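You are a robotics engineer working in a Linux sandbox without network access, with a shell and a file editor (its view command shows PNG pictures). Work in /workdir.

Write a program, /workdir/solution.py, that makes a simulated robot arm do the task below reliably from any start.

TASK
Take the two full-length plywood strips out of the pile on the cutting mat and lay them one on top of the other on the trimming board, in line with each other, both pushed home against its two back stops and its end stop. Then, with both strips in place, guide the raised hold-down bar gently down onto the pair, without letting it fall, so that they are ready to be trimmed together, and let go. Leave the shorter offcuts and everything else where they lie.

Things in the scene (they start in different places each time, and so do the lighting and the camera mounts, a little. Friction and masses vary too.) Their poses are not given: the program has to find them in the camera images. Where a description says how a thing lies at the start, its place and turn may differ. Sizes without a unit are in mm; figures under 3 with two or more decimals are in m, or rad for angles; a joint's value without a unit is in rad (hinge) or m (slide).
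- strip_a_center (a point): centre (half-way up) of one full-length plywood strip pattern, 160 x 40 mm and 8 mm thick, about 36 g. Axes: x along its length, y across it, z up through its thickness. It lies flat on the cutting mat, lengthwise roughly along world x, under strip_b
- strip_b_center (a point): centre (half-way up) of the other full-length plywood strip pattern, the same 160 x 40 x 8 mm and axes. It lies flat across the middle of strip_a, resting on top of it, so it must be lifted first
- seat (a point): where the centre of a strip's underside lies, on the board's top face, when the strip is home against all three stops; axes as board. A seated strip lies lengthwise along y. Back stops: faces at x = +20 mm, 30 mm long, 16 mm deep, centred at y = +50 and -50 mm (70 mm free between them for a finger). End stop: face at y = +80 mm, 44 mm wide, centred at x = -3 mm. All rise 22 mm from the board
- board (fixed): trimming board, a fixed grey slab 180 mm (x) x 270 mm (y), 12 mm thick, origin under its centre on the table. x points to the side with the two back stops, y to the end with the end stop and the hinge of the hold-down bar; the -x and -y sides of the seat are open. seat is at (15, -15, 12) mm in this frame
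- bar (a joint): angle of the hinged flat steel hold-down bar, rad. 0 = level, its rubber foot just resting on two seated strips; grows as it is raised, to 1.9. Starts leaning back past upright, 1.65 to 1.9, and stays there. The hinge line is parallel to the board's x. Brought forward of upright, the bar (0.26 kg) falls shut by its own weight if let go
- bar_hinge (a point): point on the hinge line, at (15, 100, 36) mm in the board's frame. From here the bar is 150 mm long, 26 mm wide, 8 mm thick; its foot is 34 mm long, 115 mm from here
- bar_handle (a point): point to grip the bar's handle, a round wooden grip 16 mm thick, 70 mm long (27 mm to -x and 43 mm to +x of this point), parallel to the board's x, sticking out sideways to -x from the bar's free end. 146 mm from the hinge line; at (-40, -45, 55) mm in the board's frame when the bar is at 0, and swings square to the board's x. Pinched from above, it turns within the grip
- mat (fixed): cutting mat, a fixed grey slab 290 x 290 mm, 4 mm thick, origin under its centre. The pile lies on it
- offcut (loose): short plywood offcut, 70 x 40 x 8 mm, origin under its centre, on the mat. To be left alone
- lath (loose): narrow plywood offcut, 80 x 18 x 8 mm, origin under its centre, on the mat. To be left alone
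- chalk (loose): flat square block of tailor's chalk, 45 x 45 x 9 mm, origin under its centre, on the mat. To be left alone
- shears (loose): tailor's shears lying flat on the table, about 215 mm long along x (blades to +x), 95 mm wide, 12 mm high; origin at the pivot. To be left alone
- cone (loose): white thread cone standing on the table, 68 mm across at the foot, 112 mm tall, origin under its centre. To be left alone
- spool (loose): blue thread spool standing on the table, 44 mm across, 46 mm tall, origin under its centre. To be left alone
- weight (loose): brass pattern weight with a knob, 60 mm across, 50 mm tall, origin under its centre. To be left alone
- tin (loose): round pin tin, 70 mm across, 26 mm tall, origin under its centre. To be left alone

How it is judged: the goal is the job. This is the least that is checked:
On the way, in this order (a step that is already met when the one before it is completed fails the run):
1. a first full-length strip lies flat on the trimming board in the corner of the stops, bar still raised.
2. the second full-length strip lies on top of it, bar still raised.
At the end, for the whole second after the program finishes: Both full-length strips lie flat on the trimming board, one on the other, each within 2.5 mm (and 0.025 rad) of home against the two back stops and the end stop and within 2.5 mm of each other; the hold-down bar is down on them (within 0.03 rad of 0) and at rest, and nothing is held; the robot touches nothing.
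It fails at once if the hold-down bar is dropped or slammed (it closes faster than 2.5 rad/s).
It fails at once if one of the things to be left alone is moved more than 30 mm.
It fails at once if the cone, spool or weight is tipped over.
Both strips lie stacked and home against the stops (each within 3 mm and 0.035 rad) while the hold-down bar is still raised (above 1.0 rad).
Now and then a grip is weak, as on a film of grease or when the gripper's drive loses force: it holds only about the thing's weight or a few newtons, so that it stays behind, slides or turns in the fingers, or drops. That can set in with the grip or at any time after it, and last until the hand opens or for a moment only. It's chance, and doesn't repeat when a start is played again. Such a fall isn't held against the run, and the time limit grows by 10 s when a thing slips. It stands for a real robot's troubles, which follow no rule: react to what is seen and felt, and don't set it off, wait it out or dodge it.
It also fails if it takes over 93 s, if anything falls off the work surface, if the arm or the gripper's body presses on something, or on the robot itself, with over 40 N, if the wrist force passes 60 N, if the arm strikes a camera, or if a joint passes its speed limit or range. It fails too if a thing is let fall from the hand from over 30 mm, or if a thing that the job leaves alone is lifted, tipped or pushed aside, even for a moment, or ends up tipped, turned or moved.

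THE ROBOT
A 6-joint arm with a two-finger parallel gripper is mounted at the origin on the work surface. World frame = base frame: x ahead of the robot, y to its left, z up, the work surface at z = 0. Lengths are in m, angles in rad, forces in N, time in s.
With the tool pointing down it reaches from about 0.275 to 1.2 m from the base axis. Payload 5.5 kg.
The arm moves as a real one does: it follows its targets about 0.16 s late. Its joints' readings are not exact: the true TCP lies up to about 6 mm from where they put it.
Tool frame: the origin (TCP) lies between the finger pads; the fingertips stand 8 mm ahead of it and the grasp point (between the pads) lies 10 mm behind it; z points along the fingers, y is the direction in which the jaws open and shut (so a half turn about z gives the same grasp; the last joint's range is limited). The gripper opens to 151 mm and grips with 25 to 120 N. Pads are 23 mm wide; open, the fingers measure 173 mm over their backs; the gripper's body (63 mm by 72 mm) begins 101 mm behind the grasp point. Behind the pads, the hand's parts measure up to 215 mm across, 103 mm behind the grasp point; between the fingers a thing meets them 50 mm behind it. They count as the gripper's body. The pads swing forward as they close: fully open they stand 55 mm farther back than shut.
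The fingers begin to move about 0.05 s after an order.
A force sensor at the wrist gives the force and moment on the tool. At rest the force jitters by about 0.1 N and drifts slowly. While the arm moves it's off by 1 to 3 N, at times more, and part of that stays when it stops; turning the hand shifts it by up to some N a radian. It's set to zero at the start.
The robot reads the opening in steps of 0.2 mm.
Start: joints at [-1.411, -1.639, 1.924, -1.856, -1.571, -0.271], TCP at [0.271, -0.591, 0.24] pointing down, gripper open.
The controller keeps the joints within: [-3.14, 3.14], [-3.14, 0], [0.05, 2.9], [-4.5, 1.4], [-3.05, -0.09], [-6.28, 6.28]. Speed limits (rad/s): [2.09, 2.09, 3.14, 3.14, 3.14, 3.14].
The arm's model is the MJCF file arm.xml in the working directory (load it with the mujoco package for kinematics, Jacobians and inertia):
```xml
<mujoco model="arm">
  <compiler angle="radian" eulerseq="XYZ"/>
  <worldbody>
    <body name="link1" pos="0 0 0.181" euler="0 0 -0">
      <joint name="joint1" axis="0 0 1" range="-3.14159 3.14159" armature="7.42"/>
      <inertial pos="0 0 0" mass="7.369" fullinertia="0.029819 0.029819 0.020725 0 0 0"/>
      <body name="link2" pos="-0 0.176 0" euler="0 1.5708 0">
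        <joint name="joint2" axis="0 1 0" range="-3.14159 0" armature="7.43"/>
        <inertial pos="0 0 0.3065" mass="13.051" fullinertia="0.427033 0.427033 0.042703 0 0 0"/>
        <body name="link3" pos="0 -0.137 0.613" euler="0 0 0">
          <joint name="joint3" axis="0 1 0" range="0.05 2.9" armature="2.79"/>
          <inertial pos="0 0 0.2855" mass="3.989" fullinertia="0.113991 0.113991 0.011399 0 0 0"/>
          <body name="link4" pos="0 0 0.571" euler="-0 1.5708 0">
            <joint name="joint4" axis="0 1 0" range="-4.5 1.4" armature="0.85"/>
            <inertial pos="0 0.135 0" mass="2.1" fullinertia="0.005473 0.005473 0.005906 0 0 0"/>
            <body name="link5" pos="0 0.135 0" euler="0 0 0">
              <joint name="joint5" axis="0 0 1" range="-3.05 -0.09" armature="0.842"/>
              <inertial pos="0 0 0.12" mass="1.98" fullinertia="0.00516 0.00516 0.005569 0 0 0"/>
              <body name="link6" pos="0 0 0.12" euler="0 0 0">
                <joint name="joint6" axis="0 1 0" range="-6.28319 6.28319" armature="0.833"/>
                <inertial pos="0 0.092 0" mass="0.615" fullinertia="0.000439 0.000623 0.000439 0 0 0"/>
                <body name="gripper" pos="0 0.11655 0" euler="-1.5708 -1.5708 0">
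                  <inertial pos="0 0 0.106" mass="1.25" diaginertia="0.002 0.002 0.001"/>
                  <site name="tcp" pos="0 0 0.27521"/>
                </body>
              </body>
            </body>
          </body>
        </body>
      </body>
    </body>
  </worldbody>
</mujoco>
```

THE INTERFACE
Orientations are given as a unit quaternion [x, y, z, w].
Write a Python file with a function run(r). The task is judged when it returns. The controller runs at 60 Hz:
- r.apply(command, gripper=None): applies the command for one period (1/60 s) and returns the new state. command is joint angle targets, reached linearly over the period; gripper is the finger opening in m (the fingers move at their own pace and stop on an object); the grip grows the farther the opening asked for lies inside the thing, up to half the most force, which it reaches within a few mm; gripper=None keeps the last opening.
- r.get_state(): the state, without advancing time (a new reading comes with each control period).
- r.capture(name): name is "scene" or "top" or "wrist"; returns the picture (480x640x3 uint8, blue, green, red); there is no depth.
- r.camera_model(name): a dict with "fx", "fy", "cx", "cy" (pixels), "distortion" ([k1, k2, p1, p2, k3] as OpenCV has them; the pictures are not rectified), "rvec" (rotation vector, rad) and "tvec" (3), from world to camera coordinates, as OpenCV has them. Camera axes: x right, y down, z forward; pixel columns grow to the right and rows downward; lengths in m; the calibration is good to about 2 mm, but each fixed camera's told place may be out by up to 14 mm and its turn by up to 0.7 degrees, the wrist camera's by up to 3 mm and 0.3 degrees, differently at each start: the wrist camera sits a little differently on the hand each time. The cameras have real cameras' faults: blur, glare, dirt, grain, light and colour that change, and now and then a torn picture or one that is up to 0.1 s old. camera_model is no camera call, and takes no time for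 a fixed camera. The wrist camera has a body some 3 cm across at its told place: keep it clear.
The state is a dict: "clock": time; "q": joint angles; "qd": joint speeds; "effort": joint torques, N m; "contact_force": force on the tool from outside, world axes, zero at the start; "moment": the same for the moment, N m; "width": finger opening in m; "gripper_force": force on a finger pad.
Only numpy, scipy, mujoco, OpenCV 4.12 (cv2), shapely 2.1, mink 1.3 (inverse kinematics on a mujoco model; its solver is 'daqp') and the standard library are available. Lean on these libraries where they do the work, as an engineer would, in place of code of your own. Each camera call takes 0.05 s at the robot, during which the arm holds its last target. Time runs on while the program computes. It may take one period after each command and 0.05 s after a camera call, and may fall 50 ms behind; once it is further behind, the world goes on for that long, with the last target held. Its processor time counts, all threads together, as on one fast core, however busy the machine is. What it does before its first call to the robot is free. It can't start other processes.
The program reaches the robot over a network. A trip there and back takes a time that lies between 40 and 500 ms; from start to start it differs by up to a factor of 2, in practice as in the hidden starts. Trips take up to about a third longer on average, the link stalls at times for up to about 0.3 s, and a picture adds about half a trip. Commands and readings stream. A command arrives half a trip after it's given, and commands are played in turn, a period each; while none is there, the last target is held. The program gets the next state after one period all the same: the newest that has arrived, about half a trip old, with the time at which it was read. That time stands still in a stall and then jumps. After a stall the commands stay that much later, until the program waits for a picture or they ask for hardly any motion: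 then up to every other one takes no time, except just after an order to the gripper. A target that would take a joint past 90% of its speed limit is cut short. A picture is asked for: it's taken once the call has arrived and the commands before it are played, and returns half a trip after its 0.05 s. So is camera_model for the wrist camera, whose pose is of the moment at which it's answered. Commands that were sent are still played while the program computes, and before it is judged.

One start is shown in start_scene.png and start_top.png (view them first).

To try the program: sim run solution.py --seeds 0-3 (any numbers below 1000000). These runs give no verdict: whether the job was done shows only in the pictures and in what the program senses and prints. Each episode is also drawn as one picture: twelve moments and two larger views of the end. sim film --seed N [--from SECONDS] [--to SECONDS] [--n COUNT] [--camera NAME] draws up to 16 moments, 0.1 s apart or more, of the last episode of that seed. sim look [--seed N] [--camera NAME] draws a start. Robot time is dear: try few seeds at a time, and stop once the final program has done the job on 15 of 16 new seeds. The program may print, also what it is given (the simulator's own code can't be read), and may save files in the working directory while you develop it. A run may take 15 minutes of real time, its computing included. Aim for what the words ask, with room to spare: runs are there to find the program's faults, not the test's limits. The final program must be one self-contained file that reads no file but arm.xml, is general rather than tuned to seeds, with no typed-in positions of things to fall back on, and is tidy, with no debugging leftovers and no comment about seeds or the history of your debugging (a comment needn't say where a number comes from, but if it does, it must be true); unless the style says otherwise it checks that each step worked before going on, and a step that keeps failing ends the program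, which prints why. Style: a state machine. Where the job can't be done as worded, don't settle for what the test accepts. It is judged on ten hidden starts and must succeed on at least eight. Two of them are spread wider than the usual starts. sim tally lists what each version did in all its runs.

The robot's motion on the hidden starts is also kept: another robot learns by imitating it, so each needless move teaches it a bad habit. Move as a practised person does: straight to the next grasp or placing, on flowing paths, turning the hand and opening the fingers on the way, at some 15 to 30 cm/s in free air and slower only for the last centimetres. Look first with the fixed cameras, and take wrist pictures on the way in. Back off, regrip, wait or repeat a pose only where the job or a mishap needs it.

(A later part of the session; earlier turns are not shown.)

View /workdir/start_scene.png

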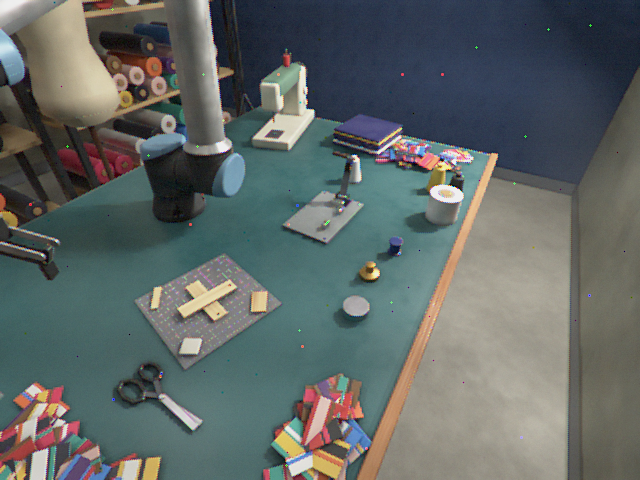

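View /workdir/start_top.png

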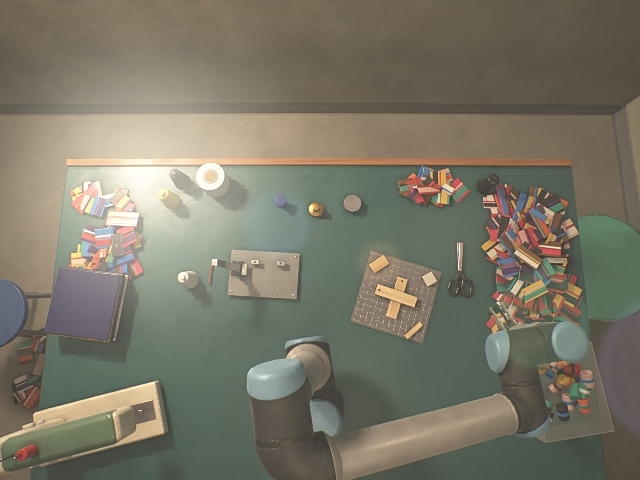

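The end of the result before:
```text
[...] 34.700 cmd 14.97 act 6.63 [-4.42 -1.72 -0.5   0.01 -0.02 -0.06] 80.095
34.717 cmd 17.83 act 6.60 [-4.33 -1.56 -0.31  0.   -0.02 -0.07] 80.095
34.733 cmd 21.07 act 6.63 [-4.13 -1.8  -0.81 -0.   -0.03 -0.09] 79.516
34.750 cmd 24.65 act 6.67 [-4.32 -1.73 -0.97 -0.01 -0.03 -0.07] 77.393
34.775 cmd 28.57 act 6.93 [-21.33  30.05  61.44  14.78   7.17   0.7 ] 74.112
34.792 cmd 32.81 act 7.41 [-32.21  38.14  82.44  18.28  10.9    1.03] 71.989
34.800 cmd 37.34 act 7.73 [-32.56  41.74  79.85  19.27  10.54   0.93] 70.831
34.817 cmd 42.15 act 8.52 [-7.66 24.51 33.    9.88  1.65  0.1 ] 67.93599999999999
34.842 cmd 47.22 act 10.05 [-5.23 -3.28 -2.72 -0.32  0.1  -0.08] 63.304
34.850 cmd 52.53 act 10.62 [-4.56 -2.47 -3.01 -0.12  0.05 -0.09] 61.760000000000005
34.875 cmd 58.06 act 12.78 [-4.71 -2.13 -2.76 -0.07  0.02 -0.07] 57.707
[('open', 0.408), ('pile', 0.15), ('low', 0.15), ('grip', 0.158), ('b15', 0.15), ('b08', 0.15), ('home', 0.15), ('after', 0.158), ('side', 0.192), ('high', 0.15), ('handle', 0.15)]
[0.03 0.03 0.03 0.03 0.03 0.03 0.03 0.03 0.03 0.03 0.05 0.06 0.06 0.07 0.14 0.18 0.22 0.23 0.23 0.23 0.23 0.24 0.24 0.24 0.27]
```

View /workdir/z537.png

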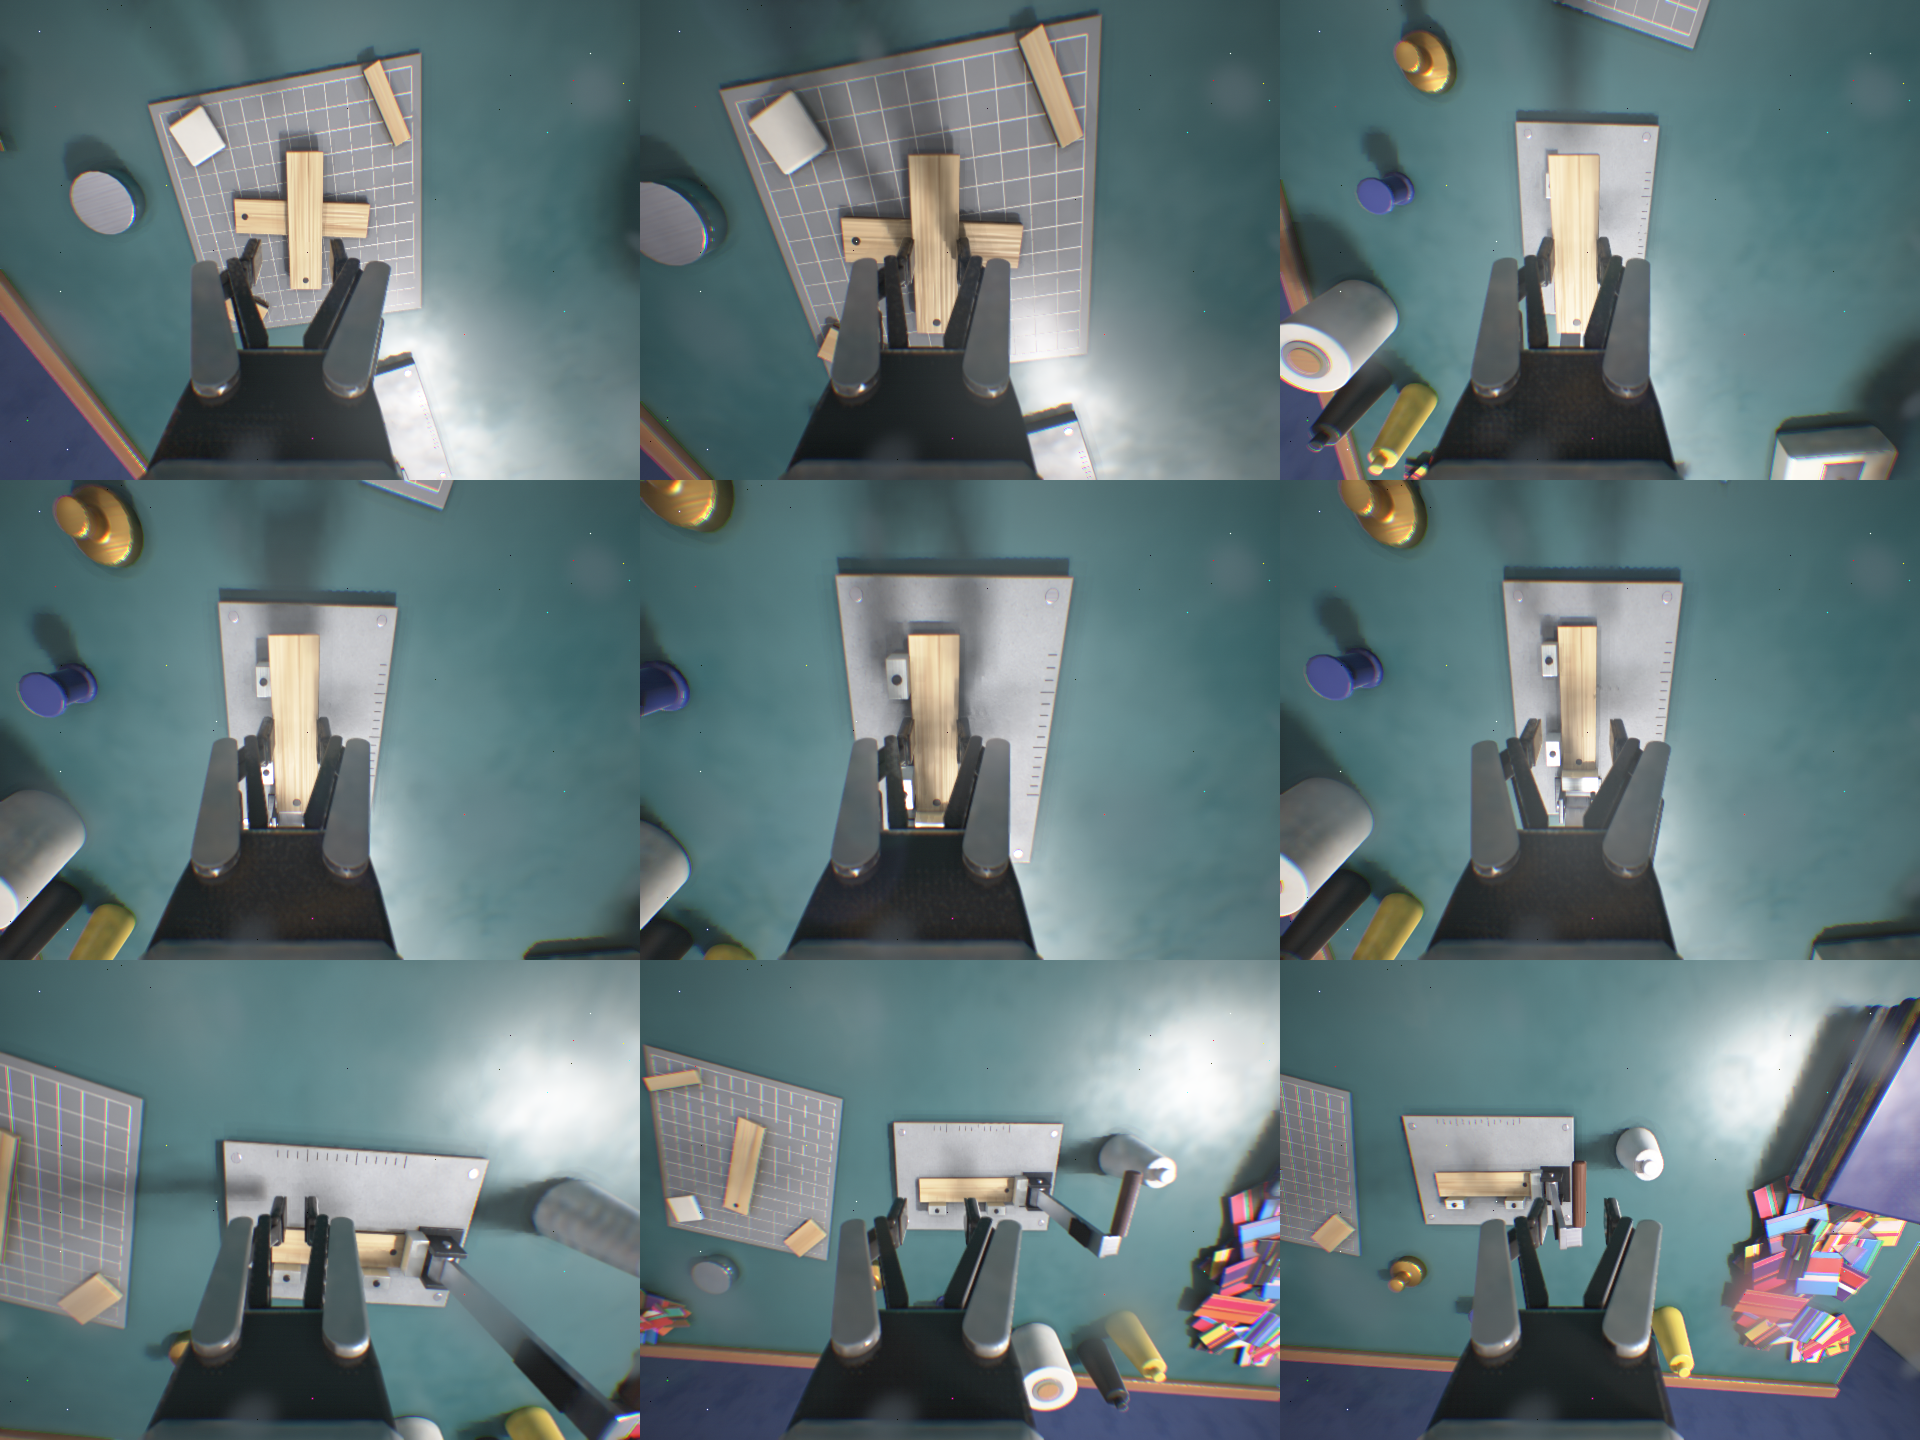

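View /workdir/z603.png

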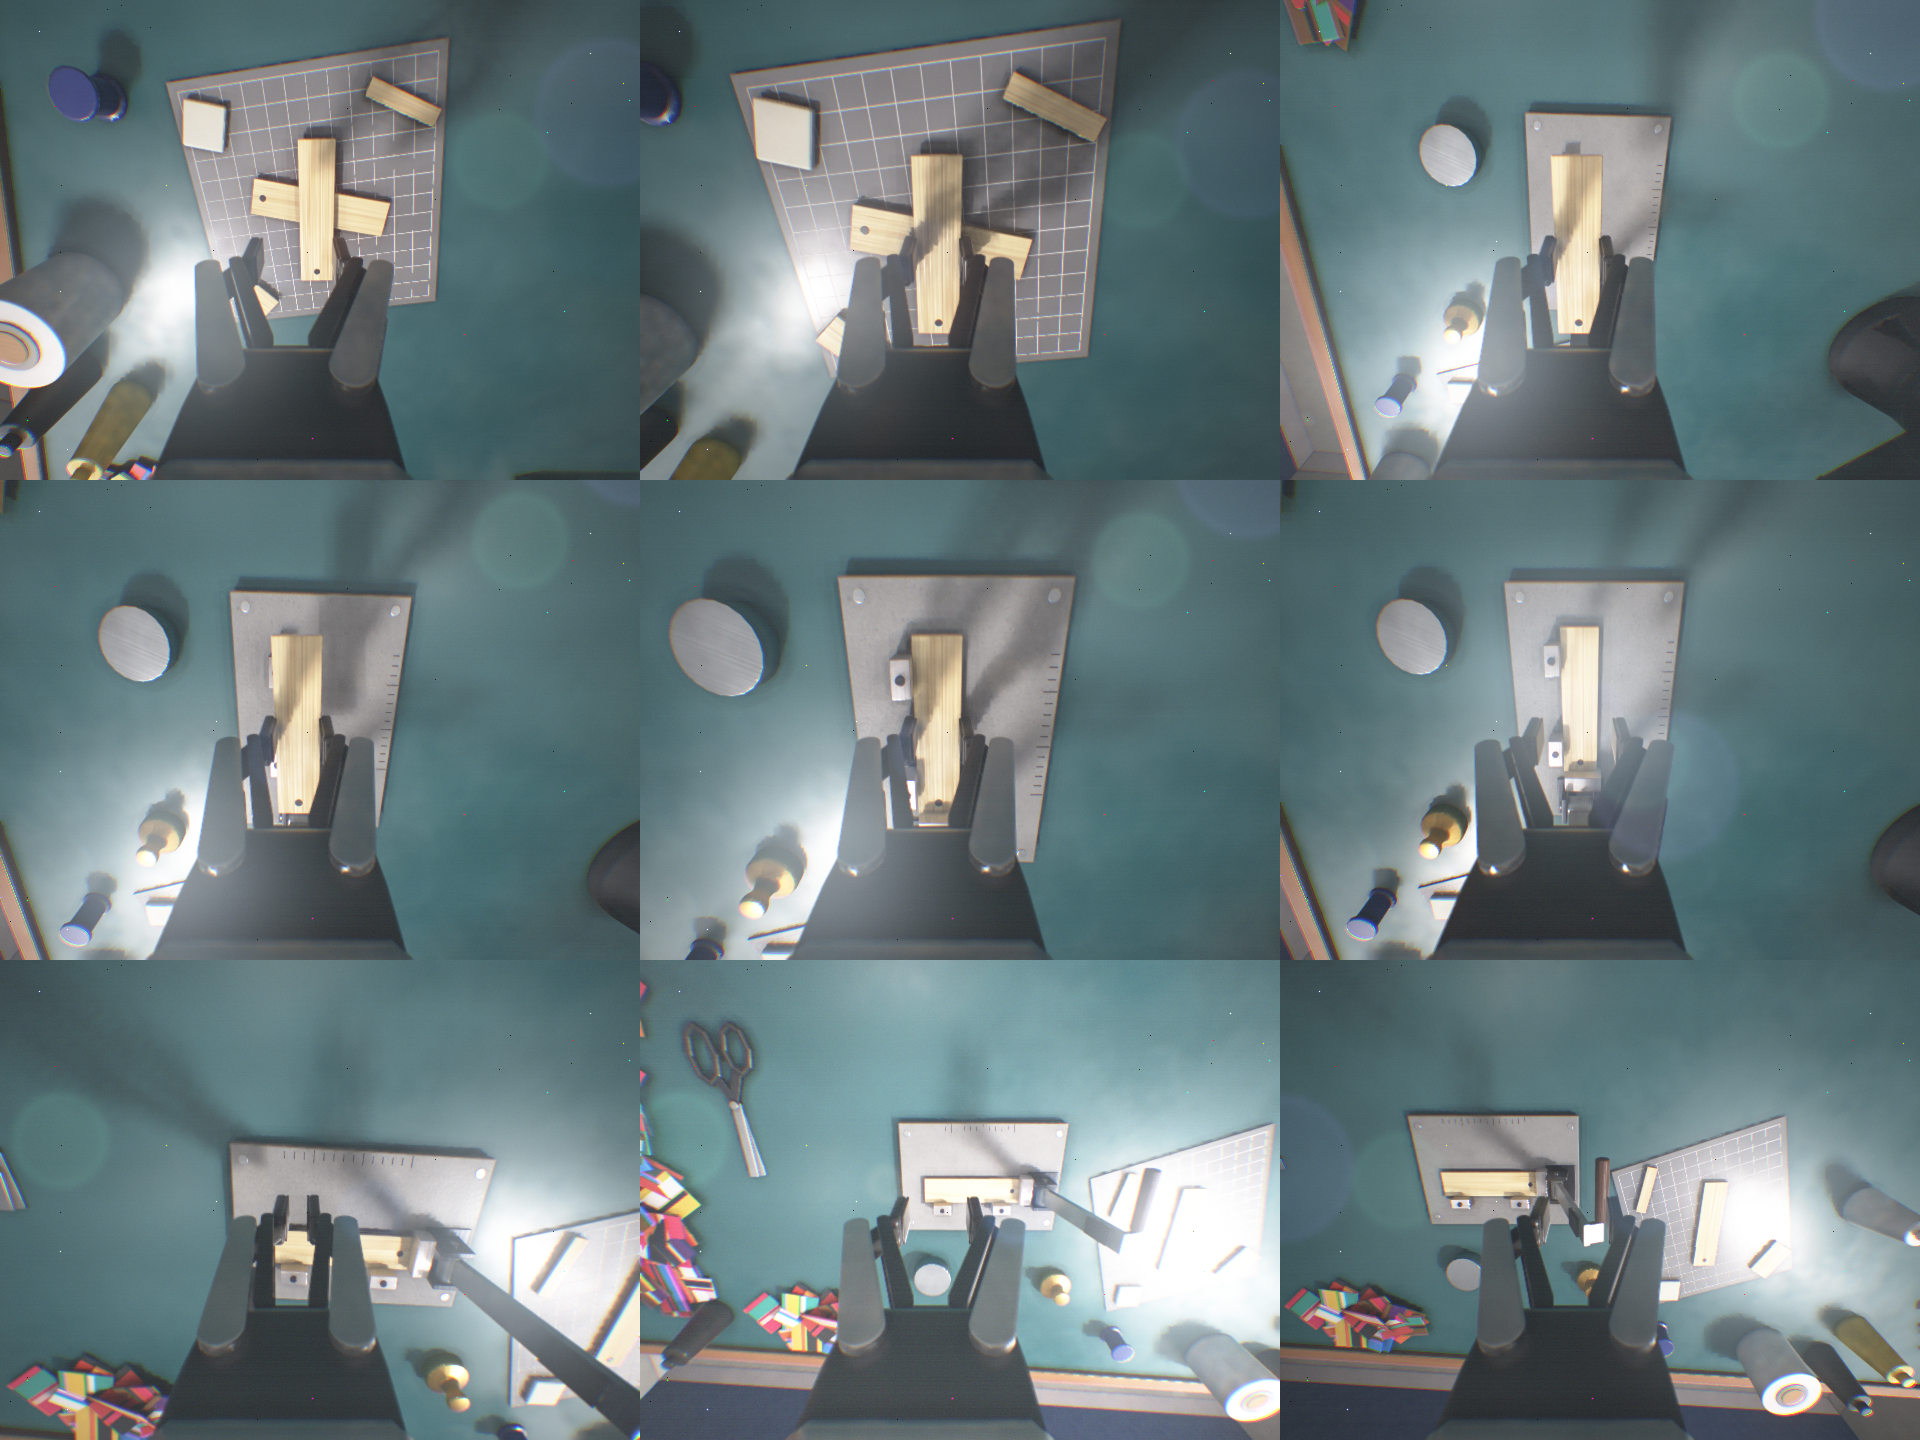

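```bash
cd /workdir; cat > p_vision.py <<'E'
"""Stack two plywood strips against the stops of the trimming board and lower the hold-down bar.

The top camera gives rough places, the wrist camera refines them on the way in, and the wrist
force finds the last millimetres. The job is a state machine (class Job).

A pose is [x, y, z, yaw, pitch, roll]. A hand pose without pitch and roll points straight down,
and its yaw is the heading of the tool's x axis, the side on which the wrist camera sits.
"""
from collections import deque, namedtuple

import cv2
import mink
import mujoco
import numpy as np
from scipy.optimize import least_squares
from scipy.spatial.transform import Rotation
from shapely import MultiPoint, Polygon, box, union_all

cv2.setNumThreads(1)

DT = 1 / 60
UP = np.array([0.0, 0.0, 1.0])

# Things, in metres. Points of the board are in the board's frame.
STRIP, THICK = (0.160, 0.040), 0.008
MAT, MAT_TOP = (0.290, 0.290), 0.004
BOARD, BOARD_TOP = (0.180, 0.270), 0.012
SEAT = np.array([0.015, -0.015, BOARD_TOP])
SPARE = np.array([-0.055, -0.030, BOARD_TOP])       # free part of the board, beside the seat
STOPS = (box(0.035, 0.020, 0.051, 0.050), box(0.035, -0.080, 0.051, -0.050),
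         box(-0.015, 0.065, 0.045, 0.125))          # back stops; end stop with the hinge behind it
HINGE = np.array([0.015, 0.100, 0.036])
HANDLE = np.array([-0.040, -0.045, 0.055])          # with the bar at 0
HANDLE_RADIUS = 0.008
BAR_RAISED = (1.65, 1.90)

# Hand.
TIP = 0.008             # fingertips ahead of the TCP, shut
FINGER_LINK = 0.080     # radius on which the pads swing
STRIP_OPEN, STRIP_SHUT = 0.056, 0.034
HANDLE_OPEN, HANDLE_SHUT = 0.050, 0.012

# Colour channels (weights of blue, green, red) in which a thing is brighter than its surroundings.
SLAB = (0.0, 0.0, 1.0)
WOOD = (-1.0, 0.5, 1.0)


# ---------------------------------------------------------------------------------- geometry

def make_pose(point, yaw, pitch=0.0, roll=0.0):
    return np.array([*point, yaw, pitch, roll], float)


def rotation(pose):
    return Rotation.from_euler('ZYX', pose[3:]).as_matrix()


def to_world(pose, points):
    return np.asarray(points) @ rotation(pose).T + pose[:3]


def to_local(pose, points):
    return (np.asarray(points) - pose[:3]) @ rotation(pose)


def shifted(pose, offset):
    return pose + np.r_[offset, 0.0, 0.0, 0.0]


def wrap(angle, period=2 * np.pi):
    return (angle + period / 2) % period - period / 2


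def smoothstep(u):
    u = np.clip(u, 0.0, 1.0)
    return u * u * (3 - 2 * u)


def corners(size):
    return np.array([[-1, -1, 0], [1, -1, 0], [1, 1, 0], [-1, 1, 0]]) * [size[0] / 2, size[1] / 2, 0]


def swung(points, angle):
    """Points of the bar, given with the bar at 0, when it is raised to the angle."""
    return Rotation.from_rotvec([-angle, 0, 0]).apply(np.asarray(points) - HINGE) + HINGE


def reach(width):
    """How far the fingertips stand ahead of the TCP at an opening."""
    return TIP - FINGER_LINK + np.sqrt(FINGER_LINK ** 2 - (width / 2) ** 2)


# ------------------------------------------------------------------------------------ vision

Match = namedtuple('Match', 'pose score')


class View:
    """One picture with the camera model that belongs to it."""

    def __init__(self, image, model, hand=None):
        self.image = cv2.GaussianBlur(image.astype(np.float32), (0, 0), 0.8)
        self.model = model
        self.turn = cv2.Rodrigues(np.asarray(model['rvec'], float))[0]
        self.hand = hand
        self.channels = {}

    def project(self, points):
        m = self.model
        p = points @ self.turn.T + m['tvec']
        depth = np.maximum(p[..., 2], 0.01)
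        x, y = p[..., 0] / depth, p[..., 1] / depth
        k1, k2, p1, p2, k3 = m['distortion']
        r2 = x * x + y * y
        k = 1 + r2 * (k1 + r2 * (k2 + r2 * k3))
        return np.stack([m['fx'] * (x * k + 2 * p1 * x * y + p2 * (r2 + 2 * x * x)) + m['cx'],
                         m['fy'] * (y * k + p1 * (r2 + 2 * y * y) + 2 * p2 * x * y) + m['cy']], -1)

    def sample(self, pixels, channel=None):
        """Values at a 2-D array of pixel places, in one channel or in colour."""
        if channel is not None and channel not in self.channels:
            self.channels[channel] = cv2.transform(self.image, np.float32([channel]))
        image = self.image if channel is None else self.channels[channel]
        return cv2.remap(image, pixels.astype(np.float32), None, cv2.INTER_LINEAR,
                         borderMode=cv2.BORDER_REPLICATE)

    def search(self, channel, size, centre, span, yaws, step):
        """Best place of a bright level rectangle for each yaw, best first.

        Its centre is sought within span (x, y) of centre, on a grid of the given step.
        A score tells how well edges run along all four sides (1 at most).
        """
        half = np.asarray(span) + np.hypot(*size) / 2 + 2 * step
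        xs, ys = (np.arange(c - h, c + h, step) for c, h in zip(centre, half))
        plan = self.sample(self.project(np.dstack(np.broadcast_arrays(xs, ys[:, None], centre[2]))), channel)
        slope = np.dstack([cv2.Sobel(plan, cv2.CV_32F, 1, 0), cv2.Sobel(plan, cv2.CV_32F, 0, 1)]) / 8
        strength = np.hypot(slope[..., 0], slope[..., 1])
        slope /= (strength + 2 * np.median(strength) + 0.3)[..., None]
        nx, ny = (round(s / step) for s in size)
        matches = []
        for yaw in yaws:
            turn = np.array([[np.cos(yaw), -np.sin(yaw)], [np.sin(yaw), np.cos(yaw)]])
            w, h = (2 * np.abs(turn) @ span / step).astype(int) + 1
            shape = np.array([w + nx, h + ny])
            origin = half / step - turn @ (shape - 1) / 2
            turned = cv2.warpAffine(slope, np.c_[turn, origin], tuple(shape),
                                    flags=cv2.INTER_LINEAR | cv2.WARP_INVERSE_MAP)
            gx, gy = cv2.split(cv2.transform(turned, turn.T))
            sides = []
            for sign, dx, dy in ((1, 0, 0), (-1, nx, ny)):
                sides.append(cv2.blur(sign * gx - np.abs(gy) / 2, (1, ny | 1))[ny // 2:, dx:][:h, :w])
                sides.append(cv2.blur(sign * gy - np.abs(gx) / 2, (nx | 1, 1))[dy:, nx // 2:][:h, :w])
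            _, score, _, cell = cv2.minMaxLoc((np.mean(sides, 0) + np.min(sides, 0)) / 2)
            place = step * (turn @ np.add(cell, [nx / 2, ny / 2]) + origin) + [xs[0], ys[0]]
            matches.append(Match(make_pose([*place, centre[2]], yaw), score))
        return sorted(matches, key=lambda m: -m.score)

    def fit(self, channel, size, pose, free=(0, 1, 2, 3), ranges=(5, 2.5), hidden=None):
        """Move a bright rectangle onto the edges in the picture.

        free lists the parts of the pose that may change, ranges how far (pixels) each round looks
        for edges, and hidden(pixels) which to skip. The score is the share of the visible
        outline that lies on an edge, or 0 if fewer than three sides have support.
        """
        ends = corners(size)
        counts = [max(12, int(size[i % 2] / 0.005)) for i in range(4)]
        side = np.repeat(np.arange(4), counts)
        along = (np.roll(ends, -1, 0) - ends)[side]
        outline = ends[side] + along * np.concatenate([np.linspace(0.08, 0.92, n) for n in counts])[:, None]
        inward = np.cross(UP, along) / np.linalg.norm(along, axis=1, keepdims=True)
        pose, free = pose.copy(), list(free)
        for limit in ranges:
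            pixels = self.project(to_world(pose, outline))
            tangent = self.project(to_world(pose, outline + 0.01 * along)) - pixels
            normal = tangent[:, ::-1] * [1, -1] / np.linalg.norm(tangent, axis=1, keepdims=True)
            normal *= np.sign(np.sum(normal * (self.project(to_world(pose, outline + 0.001 * inward)) - pixels),
                                     axis=1, keepdims=True))
            visible = np.all((pixels > 3) & (pixels < [636, 476]), axis=1)
            if hidden is not None:
                visible &= ~hidden(pixels)
            offsets = np.arange(-limit - 1, limit + 1.01, 0.5)
            profile = self.sample(pixels[:, None] + offsets[:, None] * normal[:, None], channel)
            rise = profile[:, 2:] - profile[:, :-2]
            best = rise[:, 1:-1].argmax(1) + 1
            before, peak, after = (rise[np.arange(len(best)), best + k] for k in (-1, 0, 1))
            found = visible & (peak > 2.5) & (peak >= before) & (peak >= after)
            if found.sum() < 15:
                return Match(pose, 0.0)
            shift = offsets[best + 1] + 0.25 * (after - before) / np.maximum(2 * peak - before - after, 1e-6)
            edges = (pixels + shift[:, None] * normal)[found]

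            def misses(values):
                pose[free] = values
                return np.sum((self.project(to_world(pose, outline[found])) - edges) * normal[found], axis=1)

            miss = misses(least_squares(misses, pose[free], loss='cauchy', f_scale=limit / 6, x_scale='jac',
                                        ftol=1e-3, max_nfev=8).x)
        support = np.bincount(side[found][np.abs(miss) < 0.8], minlength=4)
        return Match(pose, support.sum() / visible.sum() * (np.sum(support >= 5) >= 3))


def behind_hand(pixels):
    """Wrist camera pixels that the fingers, opened for a strip, and the gripper's body can cover."""
    return (pixels[:, 1] > 232) & (np.abs(pixels[:, 0] - 293) < 105 + np.maximum(pixels[:, 1] - 380, 0) / 2)

E
cat > t1.py <<'E'
from p_vision import *
import pickle,time
np.set_printoptions(precision=1,suppress=True,linewidth=200)
mj=mujoco.MjModel.from_xml_path('arm.xml');d=mujoco.MjData(mj)
def fk(q):
    d.qpos[:]=q;mujoco.mj_kinematics(mj,d);return d.site_xpos[0].copy(),d.site_xmat[0].reshape(3,3).copy()
def f(m): return '%s %.2f'%(np.r_[m.pose[:3]*1e3,np.degrees(m.pose[3:])],m.score)
for k in ('p1_420','p1_519','p2_537','p2_603'):
    D=pickle.load(open('data/%s.pkl'%k,'rb')); print(k)
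    tv=View(*D['top']); t=time.process_time()
    B=tv.search(SLAB,BOARD,[.55,0,.012],(.25,.5),np.radians(np.arange(-90,90,4)),.005)[0]; B2=tv.fit(SLAB,BOARD,B.pose,(0,1,3),(3,2)); print(' top',f(B),f(B2),time.process_time()-t)
    tag,im,st,m,_=D['pics'][0]; p,R=fk(st['q']); Rc=cv2.Rodrigues(m['rvec'])[0]; Rm=Rc@R; tm=Rc@p+m['tvec']
    board=None
    for tag,im,st,m,_ in D['pics']:
        v=View(im,m); p,R=fk(st['q']); t=time.process_time()
        if tag in('pile','low'):
            for s,z in((D['sb'],.02),(D['sa'],.012)):
                c=v.search(WOOD,STRIP,[*s[1],z-.003],(.035,.035),s[2]+np.radians(np.arange(-6,7,2)),.002)[0]; g=v.fit(WOOD,STRIP,c.pose)
                print(' ',tag,f(c),f(g),f(v.fit(WOOD,STRIP,g.pose,range(6))),'%.3f'%(time.process_time()-t))
        if tag in('grip','b15','b08','home'):
            hp=make_pose(p,np.arctan2(R[1,0],R[0,0])); g=v.fit(WOOD,STRIP,hp+[0,0,.001,0,0,0],(0,1,2,3,4),(7,2.5)); print('  inhand',tag,f(Match(g.pose-hp,g.score)),f(Match(v.fit(WOOD,STRIP,g.pose*[1,1,1,1,0,0]).pose-hp,0)))
        if tag in('b15','b08','home','after','side','high','handle'):
            b0=make_pose([*D['b'][1],.010],D['b'][2])
            g=v.fit(SLAB,BOARD,b0,ranges=(10,4,2.5),hidden=behind_hand); print('  board',tag,f(g),'%.3f'%(time.process_time()-t))
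            if tag in ('side','high'):
              for tau in (0,.025,.05,.075):
                p,R=fk(st['q']-tau*st['qd']); Rc=Rm@R.T; v=View(im,dict(m,rvec=cv2.Rodrigues(Rc)[0].ravel(),tvec=tm-Rc@p)); print('     tau',tau,f(v.fit(SLAB,BOARD,b0,ranges=(10,4,2.5),hidden=behind_hand)))
            if tag in ('home','after','handle'):
                s=v.fit(WOOD,STRIP,make_pose(to_world(g.pose,SEAT+[0,0,-.004]),g.pose[3]-np.pi/2),(0,1,3)); print('     seat err',(to_local(g.pose,s.pose[:3])-SEAT)*1e3,np.degrees(s.pose[3]-g.pose[3])+90,s.score)
E
python t1.py
```

```text
p1_420
 top [419.6 242.5  12.   -6.    0.    0. ] 0.69 [417.9 243.6  12.   -8.    0.    0. ] 0.97 0.12744775900000005
  pile [ 433.4 -223.9   17.    63.     0.     0. ] 0.64 [ 432.8 -224.3   17.4   63.7    0.     0. ] 1.00 [ 432.8 -224.5   18.    63.7    0.4    3.8] 1.00 0.023
  pile [ 437.  -225.7    9.   -27.     0.     0. ] 0.49 [ 437.6 -223.9    7.8  -26.6    0.     0. ] 0.72 [ 437.8 -223.9    7.7  -26.5    0.5    1.8] 0.72 0.045
  low [ 433.4 -223.9   17.    63.     0.     0. ] 0.61 [ 433.4 -224.1   15.6   63.7    0.     0. ] 0.94 [ 433.4 -224.1   15.6   63.7    0.     0.9] 0.95 0.022
  low [ 437.9 -223.9    9.   -27.     0.     0. ] 0.39 [ 438.2 -223.5    6.7  -26.9    0.     0. ] 0.66 [ 438.6 -223.9    7.   -26.4    1.2   -0.2] 0.61 0.043
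p1_519
 top [519.1 232.   12.   -6.    0.    0. ] 0.82 [516.6 229.4  12.   -6.4   0.    0. ] 0.97 0.11490359699999986
  pile [ 623.5 -120.    17.   -71.     0.     0. ] 0.54 [ 622.2 -120.6   17.4  -70.8    0.     0. ] 0.83 [ 622.3 -120.8   20.   -70.8   -1.7    0.8] 0.85 0.022
  pile [ 624.4 -120.8    9.    33.     0.     0. ] 0.55 [ 624.  -119.7    8.1   33.8    0.     0. ] 0.76 [ 624.9 -119.6    9.5   34.6    2.6    1.9] 0.76 0.045
  low [ 622.3 -122.5   17.   -71.     0.     0. ] 0.59 [ 622.1 -120.7   15.   -70.8    0.     0. ] 0.93 [ 622.1 -120.8   15.7  -70.9   -0.4   -0.3] 0.93 0.024
  low [ 624.4 -120.8    9.    33.     0.     0. ] 0.37 [ 624.1 -119.6    6.6   33.8    0.     0. ] 0.67 [ 624.5 -119.5    7.    34.3    1.     1. ] 0.66 0.047
p2_537
 top [525.2 236.2  12.    6.    0.    0. ] 0.82 [523.7 235.6  12.    4.7   0.    0. ] 0.97 0.11202273000000007
  pile [ 532.9 -140.3   17.    72.     0.     0. ] 0.71 [ 532.9 -141.6   17.7   72.4    0.     0. ] 1.00 [ 533.  -141.5   17.1   72.5   -0.3    0.2] 1.00 0.024
  pile [ 535.8 -148.3    9.   -21.     0.     0. ] 0.58 [ 534.9 -148.7    8.6  -20.2    0.     0. ] 0.80 [ 535.1 -148.8    8.4  -20.1    0.4    1. ] 0.80 0.043
  low [ 532.9 -140.3   17.    72.     0.     0. ] 0.61 [ 533.1 -141.2   17.3   72.4    0.     0. ] 0.94 [ 533.2 -141.1   16.7   72.4   -0.6    1.6] 0.94 0.022
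  low [ 534.3 -149.     9.   -19.     0.     0. ] 0.38 [ 535.1 -148.3    8.3  -20.3    0.     0. ] 0.64 [ 535.1 -148.3    8.3  -20.3    0.1    0.8] 0.66 0.042
  inhand grip [1.3 0.9 0.  0.2 0.6 0. ] 0.75 [1.2 0.8 0.9 0.2 0.  0. ] 0.00
  inhand b15 [ 1.   2.2 -2.8  0.2  1.7  0. ] 0.70 [ 0.9  1.8 -0.2  0.3  0.   0. ] 0.00
  board b15 [517.5 241.6   4.7   4.5   0.    0. ] 1.00 0.032
  inhand b08 [ 1.1  1.9 -2.2  0.3  2.2  0. ] 0.75 [0.9 1.3 1.1 0.3 0.  0. ] 0.00
  board b08 [517.5 241.8   6.9   4.4   0.    0. ] 0.92 0.031
  inhand home [ 0.7  1.2  0.9  0.  -0.8  0. ] 0.56 [ 1.3  1.7 -3.9 -0.1 -0.   0. ] 0.00
  board home [517.3 241.9   7.7   4.4   0.    0. ] 0.97 0.028
     seat err [-0.2 -0.7 -4. ] 0.5438055795822123 0.6136363636363636
  board after [516.9 241.5   7.8   4.5   0.    0. ] 1.00 0.012
     seat err [-0.5 -0.8 -4. ] 0.763105516200909 0.8409090909090909
  board side [516.9 238.5   7.6   2.1   0.    0. ] 0.90 0.013
     tau 0 [516.7 239.2   7.8   2.7   0.    0. ] 0.90
     tau 0.025 [516.5 239.8   7.9   3.1   0.    0. ] 0.91
     tau 0.05 [516.4 240.3   8.1   3.5   0.    0. ] 0.91
     tau 0.075 [516.2 240.8   8.2   3.9   0.    0. ] 0.88
  board high [515.2 241.5  25.2   4.4   0.    0. ] 0.93 0.013
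     tau 0 [515.4 241.6  21.    4.4   0.    0. ] 0.93
     tau 0.025 [515.5 241.6  18.1   4.4   0.    0. ] 0.93
     tau 0.05 [515.6 241.5  15.3   4.4   0.    0. ] 0.93
     tau 0.075 [515.6 241.6  12.5   4.4   0.    0. ] 0.93
  board handle [515.3 237.5   4.6   4.6   0.    0. ] 0.90 0.017
     seat err [-0.5  0.4 -4. ] 0.5887672447162089 0.8977272727272727
p2_603
 top [ 540.2 -147.9   12.     2.     0.     0. ] 0.56 [ 539.5 -148.8   12.     4.5    0.     0. ] 0.97 0.11090733900000016
  pile [585.5 227.9  17.  -75.    0.    0. ] 0.70 [584.9 228.4  17.8 -74.2   0.    0. ] 0.95 [584.9 228.3  19.  -74.1  -0.7   0.4] 0.95 0.022
  pile [582.5 221.8   9.    6.    0.    0. ] 0.60 [582.4 220.8  10.2   5.2   0.    0. ] 0.80 [582.4 220.8  10.    5.3   0.2   0.8] 0.77 0.041
  low [585.  229.8  17.  -75.    0.    0. ] 0.70 [584.6 229.   16.7 -74.1   0.    0. ] 0.98 [584.7 229.   16.5 -74.1   0.2  -1. ] 0.97 0.022
  low [582.8 219.8   9.    6.    0.    0. ] 0.31 [582.2 221.5   8.7   5.2   0.    0. ] 0.60 [582.3 221.5   8.6   5.4   0.4  -0.3] 0.60 0.043
  inhand grip [-0.9  0.9  0.8 -0.3  0.4  0. ] 0.78 [-1.1  0.8  1.1 -0.1  0.   0. ] 0.00
  inhand b15 [-0.9  1.8  0.2 -0.1  0.1  0. ] 0.74 [-0.9  1.8  0.3 -0.1  0.   0. ] 0.00
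  board b15 [ 521.  -154.5    7.5    4.5    0.     0. ] 1.00 0.029
  inhand b08 [-1.   2.  -0.6 -0.2  0.5  0. ] 0.73 [-1.   1.9  0.1 -0.2  0.   0. ] 0.00
  board b08 [ 521.2 -154.3    6.6    4.4    0.     0. ] 1.00 0.028
  inhand home [-0.8  1.  -0.9 -0.2 -1.6  0. ] 0.69 [-0.8  1.6 -3.9 -0.4 -0.   0. ] 0.00
  board home [ 520.4 -153.7    6.9    4.7    0.     0. ] 0.90 0.029
     seat err [ 0.9 -0.7 -4. ] -0.5024843029101191 0.6590909090909091
  board after [ 520.2 -153.6   10.5    4.4    0.     0. ] 0.00 0.013
     seat err [ 0.7 -0.9 -4. ] 0.06440076783142956 0.7613636363636364
  board side [ 521.8 -153.6    7.5    1.8    0.     0. ] 0.82 0.015
     tau 0 [ 521.4 -152.5    7.7    2.6    0.     0. ] 0.82
     tau 0.025 [ 521.2 -152.     7.9    3.     0.     0. ] 0.83
     tau 0.05 [ 521.  -151.5    8.     3.4    0.     0. ] 0.82
     tau 0.075 [ 520.8 -150.9    8.1    3.8    0.     0. ] 0.82
  board high [ 521.  -138.7    2.6    4.4    0.     0. ] 0.00 0.021
     tau 0 [ 519.  -150.2   21.8    4.4    0.     0. ] 0.81
     tau 0.025 [ 519.  -150.1   19.4    4.4    0.     0. ] 0.94
     tau 0.05 [ 519.1 -150.2   16.9    4.4    0.     0. ] 0.95
     tau 0.075 [ 519.1 -150.2   14.4    4.4    0.     0. ] 0.95
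  board handle [ 517.4 -150.4    7.7    4.5    0.     0. ] 1.00 0.016
     seat err [-0.7 -0.7 -4. ] 0.0604160084051415 0.9090909090909091
```

```bash
cd /workdir; python - <<'E'
s=open('p_vision.py').read()
s=s.replace("SPARE = np.array([-0.055, -0.030, BOARD_TOP])       # free part of the board, beside the seat\n","")
s=s.replace("from shapely import MultiPoint, Polygon, box, union_all","from shapely import Polygon, box, union_all")
s=s.replace("""STOPS = (box(0.035, 0.020, 0.051, 0.050), box(0.035, -0.080, 0.051, -0.050),
         box(-0.015, 0.065, 0.045, 0.125))          # back stops; end stop with the hinge behind it""",
"""STOPS = union_all([box(0.035, 0.020, 0.051, 0.050), box(0.035, -0.080, 0.051, -0.050),
                   box(-0.015, 0.065, 0.045, 0.125)])   # back stops; end stop with the hinge behind it""")
s=s.replace("""HANDLE = np.array([-0.040, -0.045, 0.055])          # with""","""HANDLE = np.array([-0.040, -0.045, 0.055])              # with""")
s=s.replace("def search(self, channel, size, centre, span, yaws, step):","def search(self, channel, size, centre, span, yaws, step, count=1):")
s=s.replace("Best place of a bright level rectangle for each yaw, best first.","The count best places of a bright level rectangle for each yaw, best first.")
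s=s.replace("""            _, score, _, cell = cv2.minMaxLoc((np.mean(sides, 0) + np.min(sides, 0)) / 2)
            place = step * (turn @ np.add(cell, [nx / 2, ny / 2]) + origin) + [xs[0], ys[0]]
            matches.append(Match(make_pose([*place, centre[2]], yaw), score))
""","""            scores = (np.mean(sides, 0) + np.min(sides, 0)) / 2
            for _ in range(count):
                _, score, _, cell = cv2.minMaxLoc(scores)
                place = step * (turn @ np.add(cell, [nx / 2, ny / 2]) + origin) + [xs[0], ys[0]]
                matches.append(Match(make_pose([*place, centre[2]], yaw), score))
                cv2.circle(scores, cell, ny // 2, -1.0, -1)
""")
s=s.replace("""def reach(width):""","""def outline(pose, size):
    return Polygon(to_world(pose, corners(size))[:, :2])


def reach(width):""")
s=s.replace("outline = ends[side]","points = ends[side]").replace("to_world(pose, outline","to_world(pose, points")
s=s.replace("""

def behind_hand(""",'''
    def bar_angle(self, board, angles):
        """The bar angle at which a brown rod shows in the handle's place, and its score."""
        axis = rotation(board)[:, 0]
        centres = to_world(board, np.array([swung(HANDLE, a) for a in angles]))
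        across = np.cross(axis, centres + self.turn.T @ self.model['tvec'])
        across /= np.linalg.norm(across, axis=1, keepdims=True)
        lines = centres[:, None] + np.linspace(-0.023, 0.025, 16)[:, None] * axis

        def colours(offset):
            return self.sample(self.project(lines + offset * across[:, None]))

        sides = []
        for sign in (-1, 1):
            inner, outer = (colours(sign * (HANDLE_RADIUS + d)) for d in (-0.0015, 0.0015))
            step = np.linalg.norm(outer - inner, axis=2)
            sides.append(np.mean(step / (step + 20), axis=1))
        blue, green, red = np.median([colours(d) for d in (-0.005, 0.0, 0.005)], axis=(0, 2)).T
        brown = np.clip((red - (green + blue) / 2) / (0.12 * red + 3), -1, 1)
        scores = np.min(sides, 0) * (0.6 + 0.4 * brown)
        return angles[scores.argmax()], scores.max()


def behind_hand(''')
open('p_vision.py','w').write(s)
E
cat > t2.py <<'E'
from p_vision import *
import pickle,time
for k in ('p2_537','p2_603'):
    D=pickle.load(open('data/%s.pkl'%k,'rb')); print(k)
    for tag,im,st,m,_ in D['pics']:
        v=View(im,m)
        if tag in('high','handle'):
            b=v.search(SLAB,BOARD,[*D['b'][1],.008],(.03,.03),[D['b'][2]],.003)[0]
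            g=v.fit(SLAB,BOARD,b.pose,hidden=behind_hand); t=time.process_time()
            print(tag,g.score,v.bar_angle(g.pose,np.arange(1.55,2,.004)),time.process_time()-t,[np.round(v.bar_angle(g.pose,np.arange(a,a+.1,.004))[1],2).item() for a in np.arange(-.1,2,.1)])
E
python t2.py
cat > p_arm.py <<'E'

# ------------------------------------------------------------------------------------ motion

def bezier(a, b, c, n=24):
    u = np.linspace(0, 1, n)[:, None]
    return (1 - u) ** 2 * a + 2 * u * (1 - u) * b + u ** 2 * c


def arc_length(path):
    """Running length of a path of poses; a radian of turn counts as 0.15 m."""
    steps = np.diff(path, axis=0) * [1, 1, 1, 0.15, 0.15, 0.15]
    return np.r_[0, np.cumsum(np.linalg.norm(steps, axis=1))]


def resample(path, lengths, at):
    return np.column_stack([np.interp(at, lengths, column) for column in path.T])


def descent(start, goal):
    """Path down to goal that lines up with it in its upper half."""
    u = np.linspace(0, 1, 40)[:, None]
    path = start + smoothstep(u / 0.6) * (goal - start)
    path[:, 2] = np.linspace(start[2], goal[2], len(u))
    return path


def arch(start, goal, lift, height, rounding):
    """Path that rises by lift, curves over to the height and comes straight down on goal."""
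    a, b = start[:3], goal[:3]
    over_a, over_b = np.r_[a[:2], height], np.r_[b[:2], height]
    span = over_b - over_a
    points = np.vstack([a, bezier(a + lift * UP, over_a, over_a + rounding[0] * span),
                        bezier(over_b - rounding[1] * span, over_b, b + 0.015 * UP), b])
    lengths = np.r_[0, np.cumsum(np.linalg.norm(np.diff(points, axis=0), axis=1))]
    at = np.linspace(0, lengths[-1], 60)
    turned = smoothstep((at - lift) / max(lengths[-1] - lift - 0.015, 0.01))
    return np.c_[resample(points, lengths, at), start[3:] + turned[:, None] * (goal - start)[3:]]


def bar_clearance(path, board, loaded):
    """Distance between the hand and the raised bar at each pose of a path."""
    bar = [[x, y, z] for x in (0.002, 0.028) for y in (0.05, 0.0, -0.055) for z in (0.028, 0.044)]
    handle = [HANDLE + [x, 0, 0.008] for x in (-0.027, 0.0, 0.035, 0.068)]
    points = to_world(board, np.vstack([swung(bar + handle, a) for a in BAR_RAISED]))
    local = (points - path[:, None, :3]) @ Rotation.from_euler('ZYX', path[:, 3:]).as_matrix()
    parts = [([0, 0, 0.02], [0.080 if loaded else 0.012, 0.040, 0.030]),     # fingers and strip
             ([0, 0, 0.17], [0.040, 0.075, 0.135])]                          # links and body
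    return np.min([np.linalg.norm(np.maximum(np.abs(local - centre) - half, 0), axis=2).min(1)
                   for centre, half in parts], axis=0)


def route(start, goal, board, loaded, margin):
    """The shortest arch from start to goal that keeps the margin from the raised bar."""
    distance = np.linalg.norm((goal - start)[:2])
    lift = np.clip(0.055 - start[2], 0.0, 0.03)
    lowest = max(start[2] + lift, goal[2] + 0.015 + min(0.1 * distance, 0.035))
    ends = bar_clearance(np.array([start, goal]), board, loaded)
    margin = min(margin, 0.9 * ends.min())
    best = None
    for height in [lowest] + [h for h in (0.18, 0.22, 0.24, 0.26, 0.29) if h > lowest]:
        for rounding in ((0.5, 0.5), (0.75, 0.2), (0.2, 0.75), (0.25, 0.25), (0.1, 0.1)):
            path = arch(start, goal, lift, height, rounding)
            shortfall = max(margin - bar_clearance(path, board, loaded).min(), 0.0)
            if shortfall == 0 and (height == lowest or rounding[0] > 0.1):
                return path
            if best is None or shortfall < best[0]:
                best = shortfall, path
    return best[1]


Reading = namedtuple('Reading', 'clock q qd force')


class Arm:
    """Streams hand poses to the robot and keeps its latest readings."""

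    ACCELERATION = 0.8
    PICTURE_AGE = 0.09      # how much older than the state that comes with it a picture usually is

    def __init__(self, robot):
        self.robot = robot
        model = mujoco.MjModel.from_xml_path('arm.xml')
        self.target, self.measured = mink.Configuration(model), mink.Configuration(model)
        self.task = mink.FrameTask('tcp', 'site', position_cost=1.0, orientation_cost=0.3)
        self.limits = [mink.ConfigurationLimit(model)]
        self.readings = deque(maxlen=18)
        self.note(robot.get_state())
        self.target.update(self.state['q'])
        tool = self.tool(self.state['q'])
        self.pose = make_pose(tool[:3, 3], np.arctan2(tool[1, 0], tool[0, 0]))
        self.opening = None
        self.lens = robot.camera_model('wrist')
        camera = np.c_[cv2.Rodrigues(np.asarray(self.lens['rvec'], float))[0], self.lens['tvec']]
        self.mount = camera @ tool

    def note(self, state):
        self.state = state
        if not self.readings or state['clock'] > self.readings[-1].clock:
            self.readings.append(Reading(*(np.array(state[k]) for k in ('clock', 'q', 'qd', 'contact_force'))))

    def tool(self, q):
        self.measured.update(q)
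        return self.measured.get_transform_frame_to_world('tcp', 'site').as_matrix()

    @property
    def position(self):
        return self.tool(self.state['q'])[:3, 3]

    def force(self):
        """The force of the last few tenths of a second, free of jitter."""
        return np.median([reading.force for reading in self.readings], axis=0)

    def holding(self):
        return self.state['width'] > self.opening + 0.0008

    def send(self, pose):
        self.pose = pose
        turn = mink.SO3.from_matrix(rotation(pose) * [1, -1, -1])
        self.task.set_target(mink.SE3.from_rotation_and_translation(turn, pose[:3]))
        for _ in range(2):
            step = mink.solve_ik(self.target, [self.task], 1.0, 'daqp', damping=1e-9, limits=self.limits)
            self.target.integrate_inplace(step, 1.0)
        self.note(self.robot.apply(self.target.q, self.opening))

    def wait(self, done, timeout):
        """Hold the pose until done() or the timeout."""
        end = self.state['clock'] + timeout
        while not done() and self.state['clock'] < end:
            self.send(self.pose)

    def settle(self, tolerance=0.001):
        self.wait(lambda: np.linalg.norm(self.position - self.pose[:3]) < tolerance, 0.8)

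    def follow(self, path, speed, arrival=0.02, abort=None):
        """Run along a path, easing in and out. Brakes and returns False once abort() is true."""
        lengths = arc_length(path)
        if lengths[-1] < 1e-5:
            return True
        at, ds = np.linspace(0, lengths[-1], 120, retstep=True)
        path = resample(path, lengths, at)
        bend = np.linalg.norm(np.gradient(np.gradient(path[:, :3], ds, axis=0), ds, axis=0), axis=1)
        limit = np.minimum(speed, np.sqrt(1.5 * self.ACCELERATION / (bend + 1e-6)))
        limit = np.minimum(np.maximum(limit, 0.06), arrival + 5.0 * (at[-1] - at))
        for i in range(len(at) - 2, -1, -1):
            limit[i] = min(limit[i], np.sqrt(limit[i + 1] ** 2 + 2 * self.ACCELERATION * ds))
        s, v, aborted = 0.0, 0.01, False
        while s < at[-1] and v > 0:
            aborted = aborted or (abort is not None and abort())
            v = min(v + (-1.5 if aborted else 1) * self.ACCELERATION * DT, np.interp(s, at, limit))
            s += max(v, 0.0) * DT
            self.send(resample(path, at, [s])[0])
        return not aborted

    def feel(self, direction, distance, lead, rest):
        """Creep along direction until the hand meets something, then rest that far back from it.

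        The target never runs more than lead ahead of the arm, which bounds the force however late
        the readings are. Returns the hand's pose at the contact, or None if there was none.
        """
        start, travel, force = self.pose, 0.0, self.force()
        end = self.state['clock'] + 1.5 + distance / (2 * lead)
        while self.state['clock'] < end:
            reached = (self.position - start[:3]) @ direction
            now = self.state['contact_force']
            if (self.force() - now) @ direction > 4.0 or (force - now) @ direction > 9.0:
                self.send(shifted(start, (reached - rest) * direction))
                return shifted(start, reached * direction)
            if reached > distance:
                break
            travel = max(travel, min(travel + 6 * lead * DT, reached + lead))
            self.send(shifted(start, travel * direction))
        return None

    def grip(self, opening):
        """Close on a thing; True if the fingers stopped on it."""
        self.opening = opening
        self.wait(lambda: self.state['gripper_force'] > 20 or not self.holding(), 0.7)
        return self.holding()

    def release(self, opening):
        width, self.opening = self.state['width'], opening
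        self.wait(lambda: self.state['width'] > min(width + 0.007, opening - 0.001), 0.8)

    def look(self):
        """A wrist picture, with the camera placed where the arm was when it was taken."""
        image = self.robot.capture('wrist')
        self.note(self.robot.get_state())
        clocks, qs, qds, _ = (np.array(column) for column in zip(*self.readings))
        moment = max(clocks[-1] - self.PICTURE_AGE, clocks[0])
        tool = self.tool(CubicHermiteSpline(clocks, qs, qds)(moment))
        camera = self.mount @ np.linalg.inv(tool)
        model = dict(self.lens, rvec=cv2.Rodrigues(camera[:, :3])[0], tvec=camera[:, 3])
        angles = Rotation.from_matrix(tool[:3, :3] * [1, -1, -1]).as_euler('ZYX')
        return View(image, model, hand=np.r_[tool[:3, 3], angles])

E
sed -i 's/^from scipy.optimize/from scipy.interpolate import CubicHermiteSpline\nfrom scipy.optimize/' p_vision.py
```

```text
p2_537
high 0.0 (np.float64(1.7260000000000002), np.float32(0.7731887)) 0.0031006010000000916 [0.05000000074505806, 0.05000000074505806, 0.07999999821186066, 0.09000000357627869, 0.12999999523162842, 0.18000000715255737, 0.1599999964237213, 0.17000000178813934, 0.23000000417232513, 0.3799999952316284, 0.4099999964237213, 0.33000001311302185, 0.2800000011920929, 0.05000000074505806, 0.03999999910593033, 0.019999999552965164, 0.029999999329447746, 0.15000000596046448, 0.7799999713897705, 0.1899999976158142, 0.07000000029802322]
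handle 0.8992248062015504 (np.float64(1.7940000000000003), np.float32(0.760164)) 0.003138886999999979 [0.07999999821186066, 0.07999999821186066, 0.09000000357627869, 0.10000000149011612, 0.09000000357627869, 0.14000000059604645, 0.1599999964237213, 0.23999999463558197, 0.2800000011920929, 0.28999999165534973, 0.20000000298023224, 0.1899999976158142, 0.18000000715255737, 0.23999999463558197, 0.27000001072883606, 0.5799999833106995, 0.47999998927116394, 0.44999998807907104, 0.7699999809265137, 0.6600000262260437, 0.05000000074505806]
p2_603
high 0.0 (np.float64(1.8180000000000003), np.float32(0.538857)) 0.003798952000000133 [0.05000000074505806, 0.07000000029802322, 0.05999999865889549, 0.05000000074505806, 0.05999999865889549, 0.09000000357627869, 0.14000000059604645, 0.20000000298023224, 0.3100000023841858, 0.3700000047683716, 0.3499999940395355, 0.20999999344348907, 0.20000000298023224, 0.10999999940395355, 0.10999999940395355, 0.30000001192092896, 0.14000000059604645, 0.46000000834465027, 0.18000000715255737, 0.5600000023841858, 0.009999999776482582]
handle 1.0 (np.float64(1.8820000000000003), np.float32(0.6743316)) 0.0033431559999999028 [0.09000000357627869, 0.09000000357627869, 0.10999999940395355, 0.10999999940395355, 0.10999999940395355, 0.1899999976158142, 0.18000000715255737, 0.2199999988079071, 0.27000001072883606, 0.23000000417232513, 0.17000000178813934, 0.17000000178813934, 0.1899999976158142, 0.27000001072883606, 0.4099999964237213, 0.6200000047683716, 0.3199999928474426, 0.23000000417232513, 0.1599999964237213, 0.6800000071525574, 0.44999998807907104]
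```

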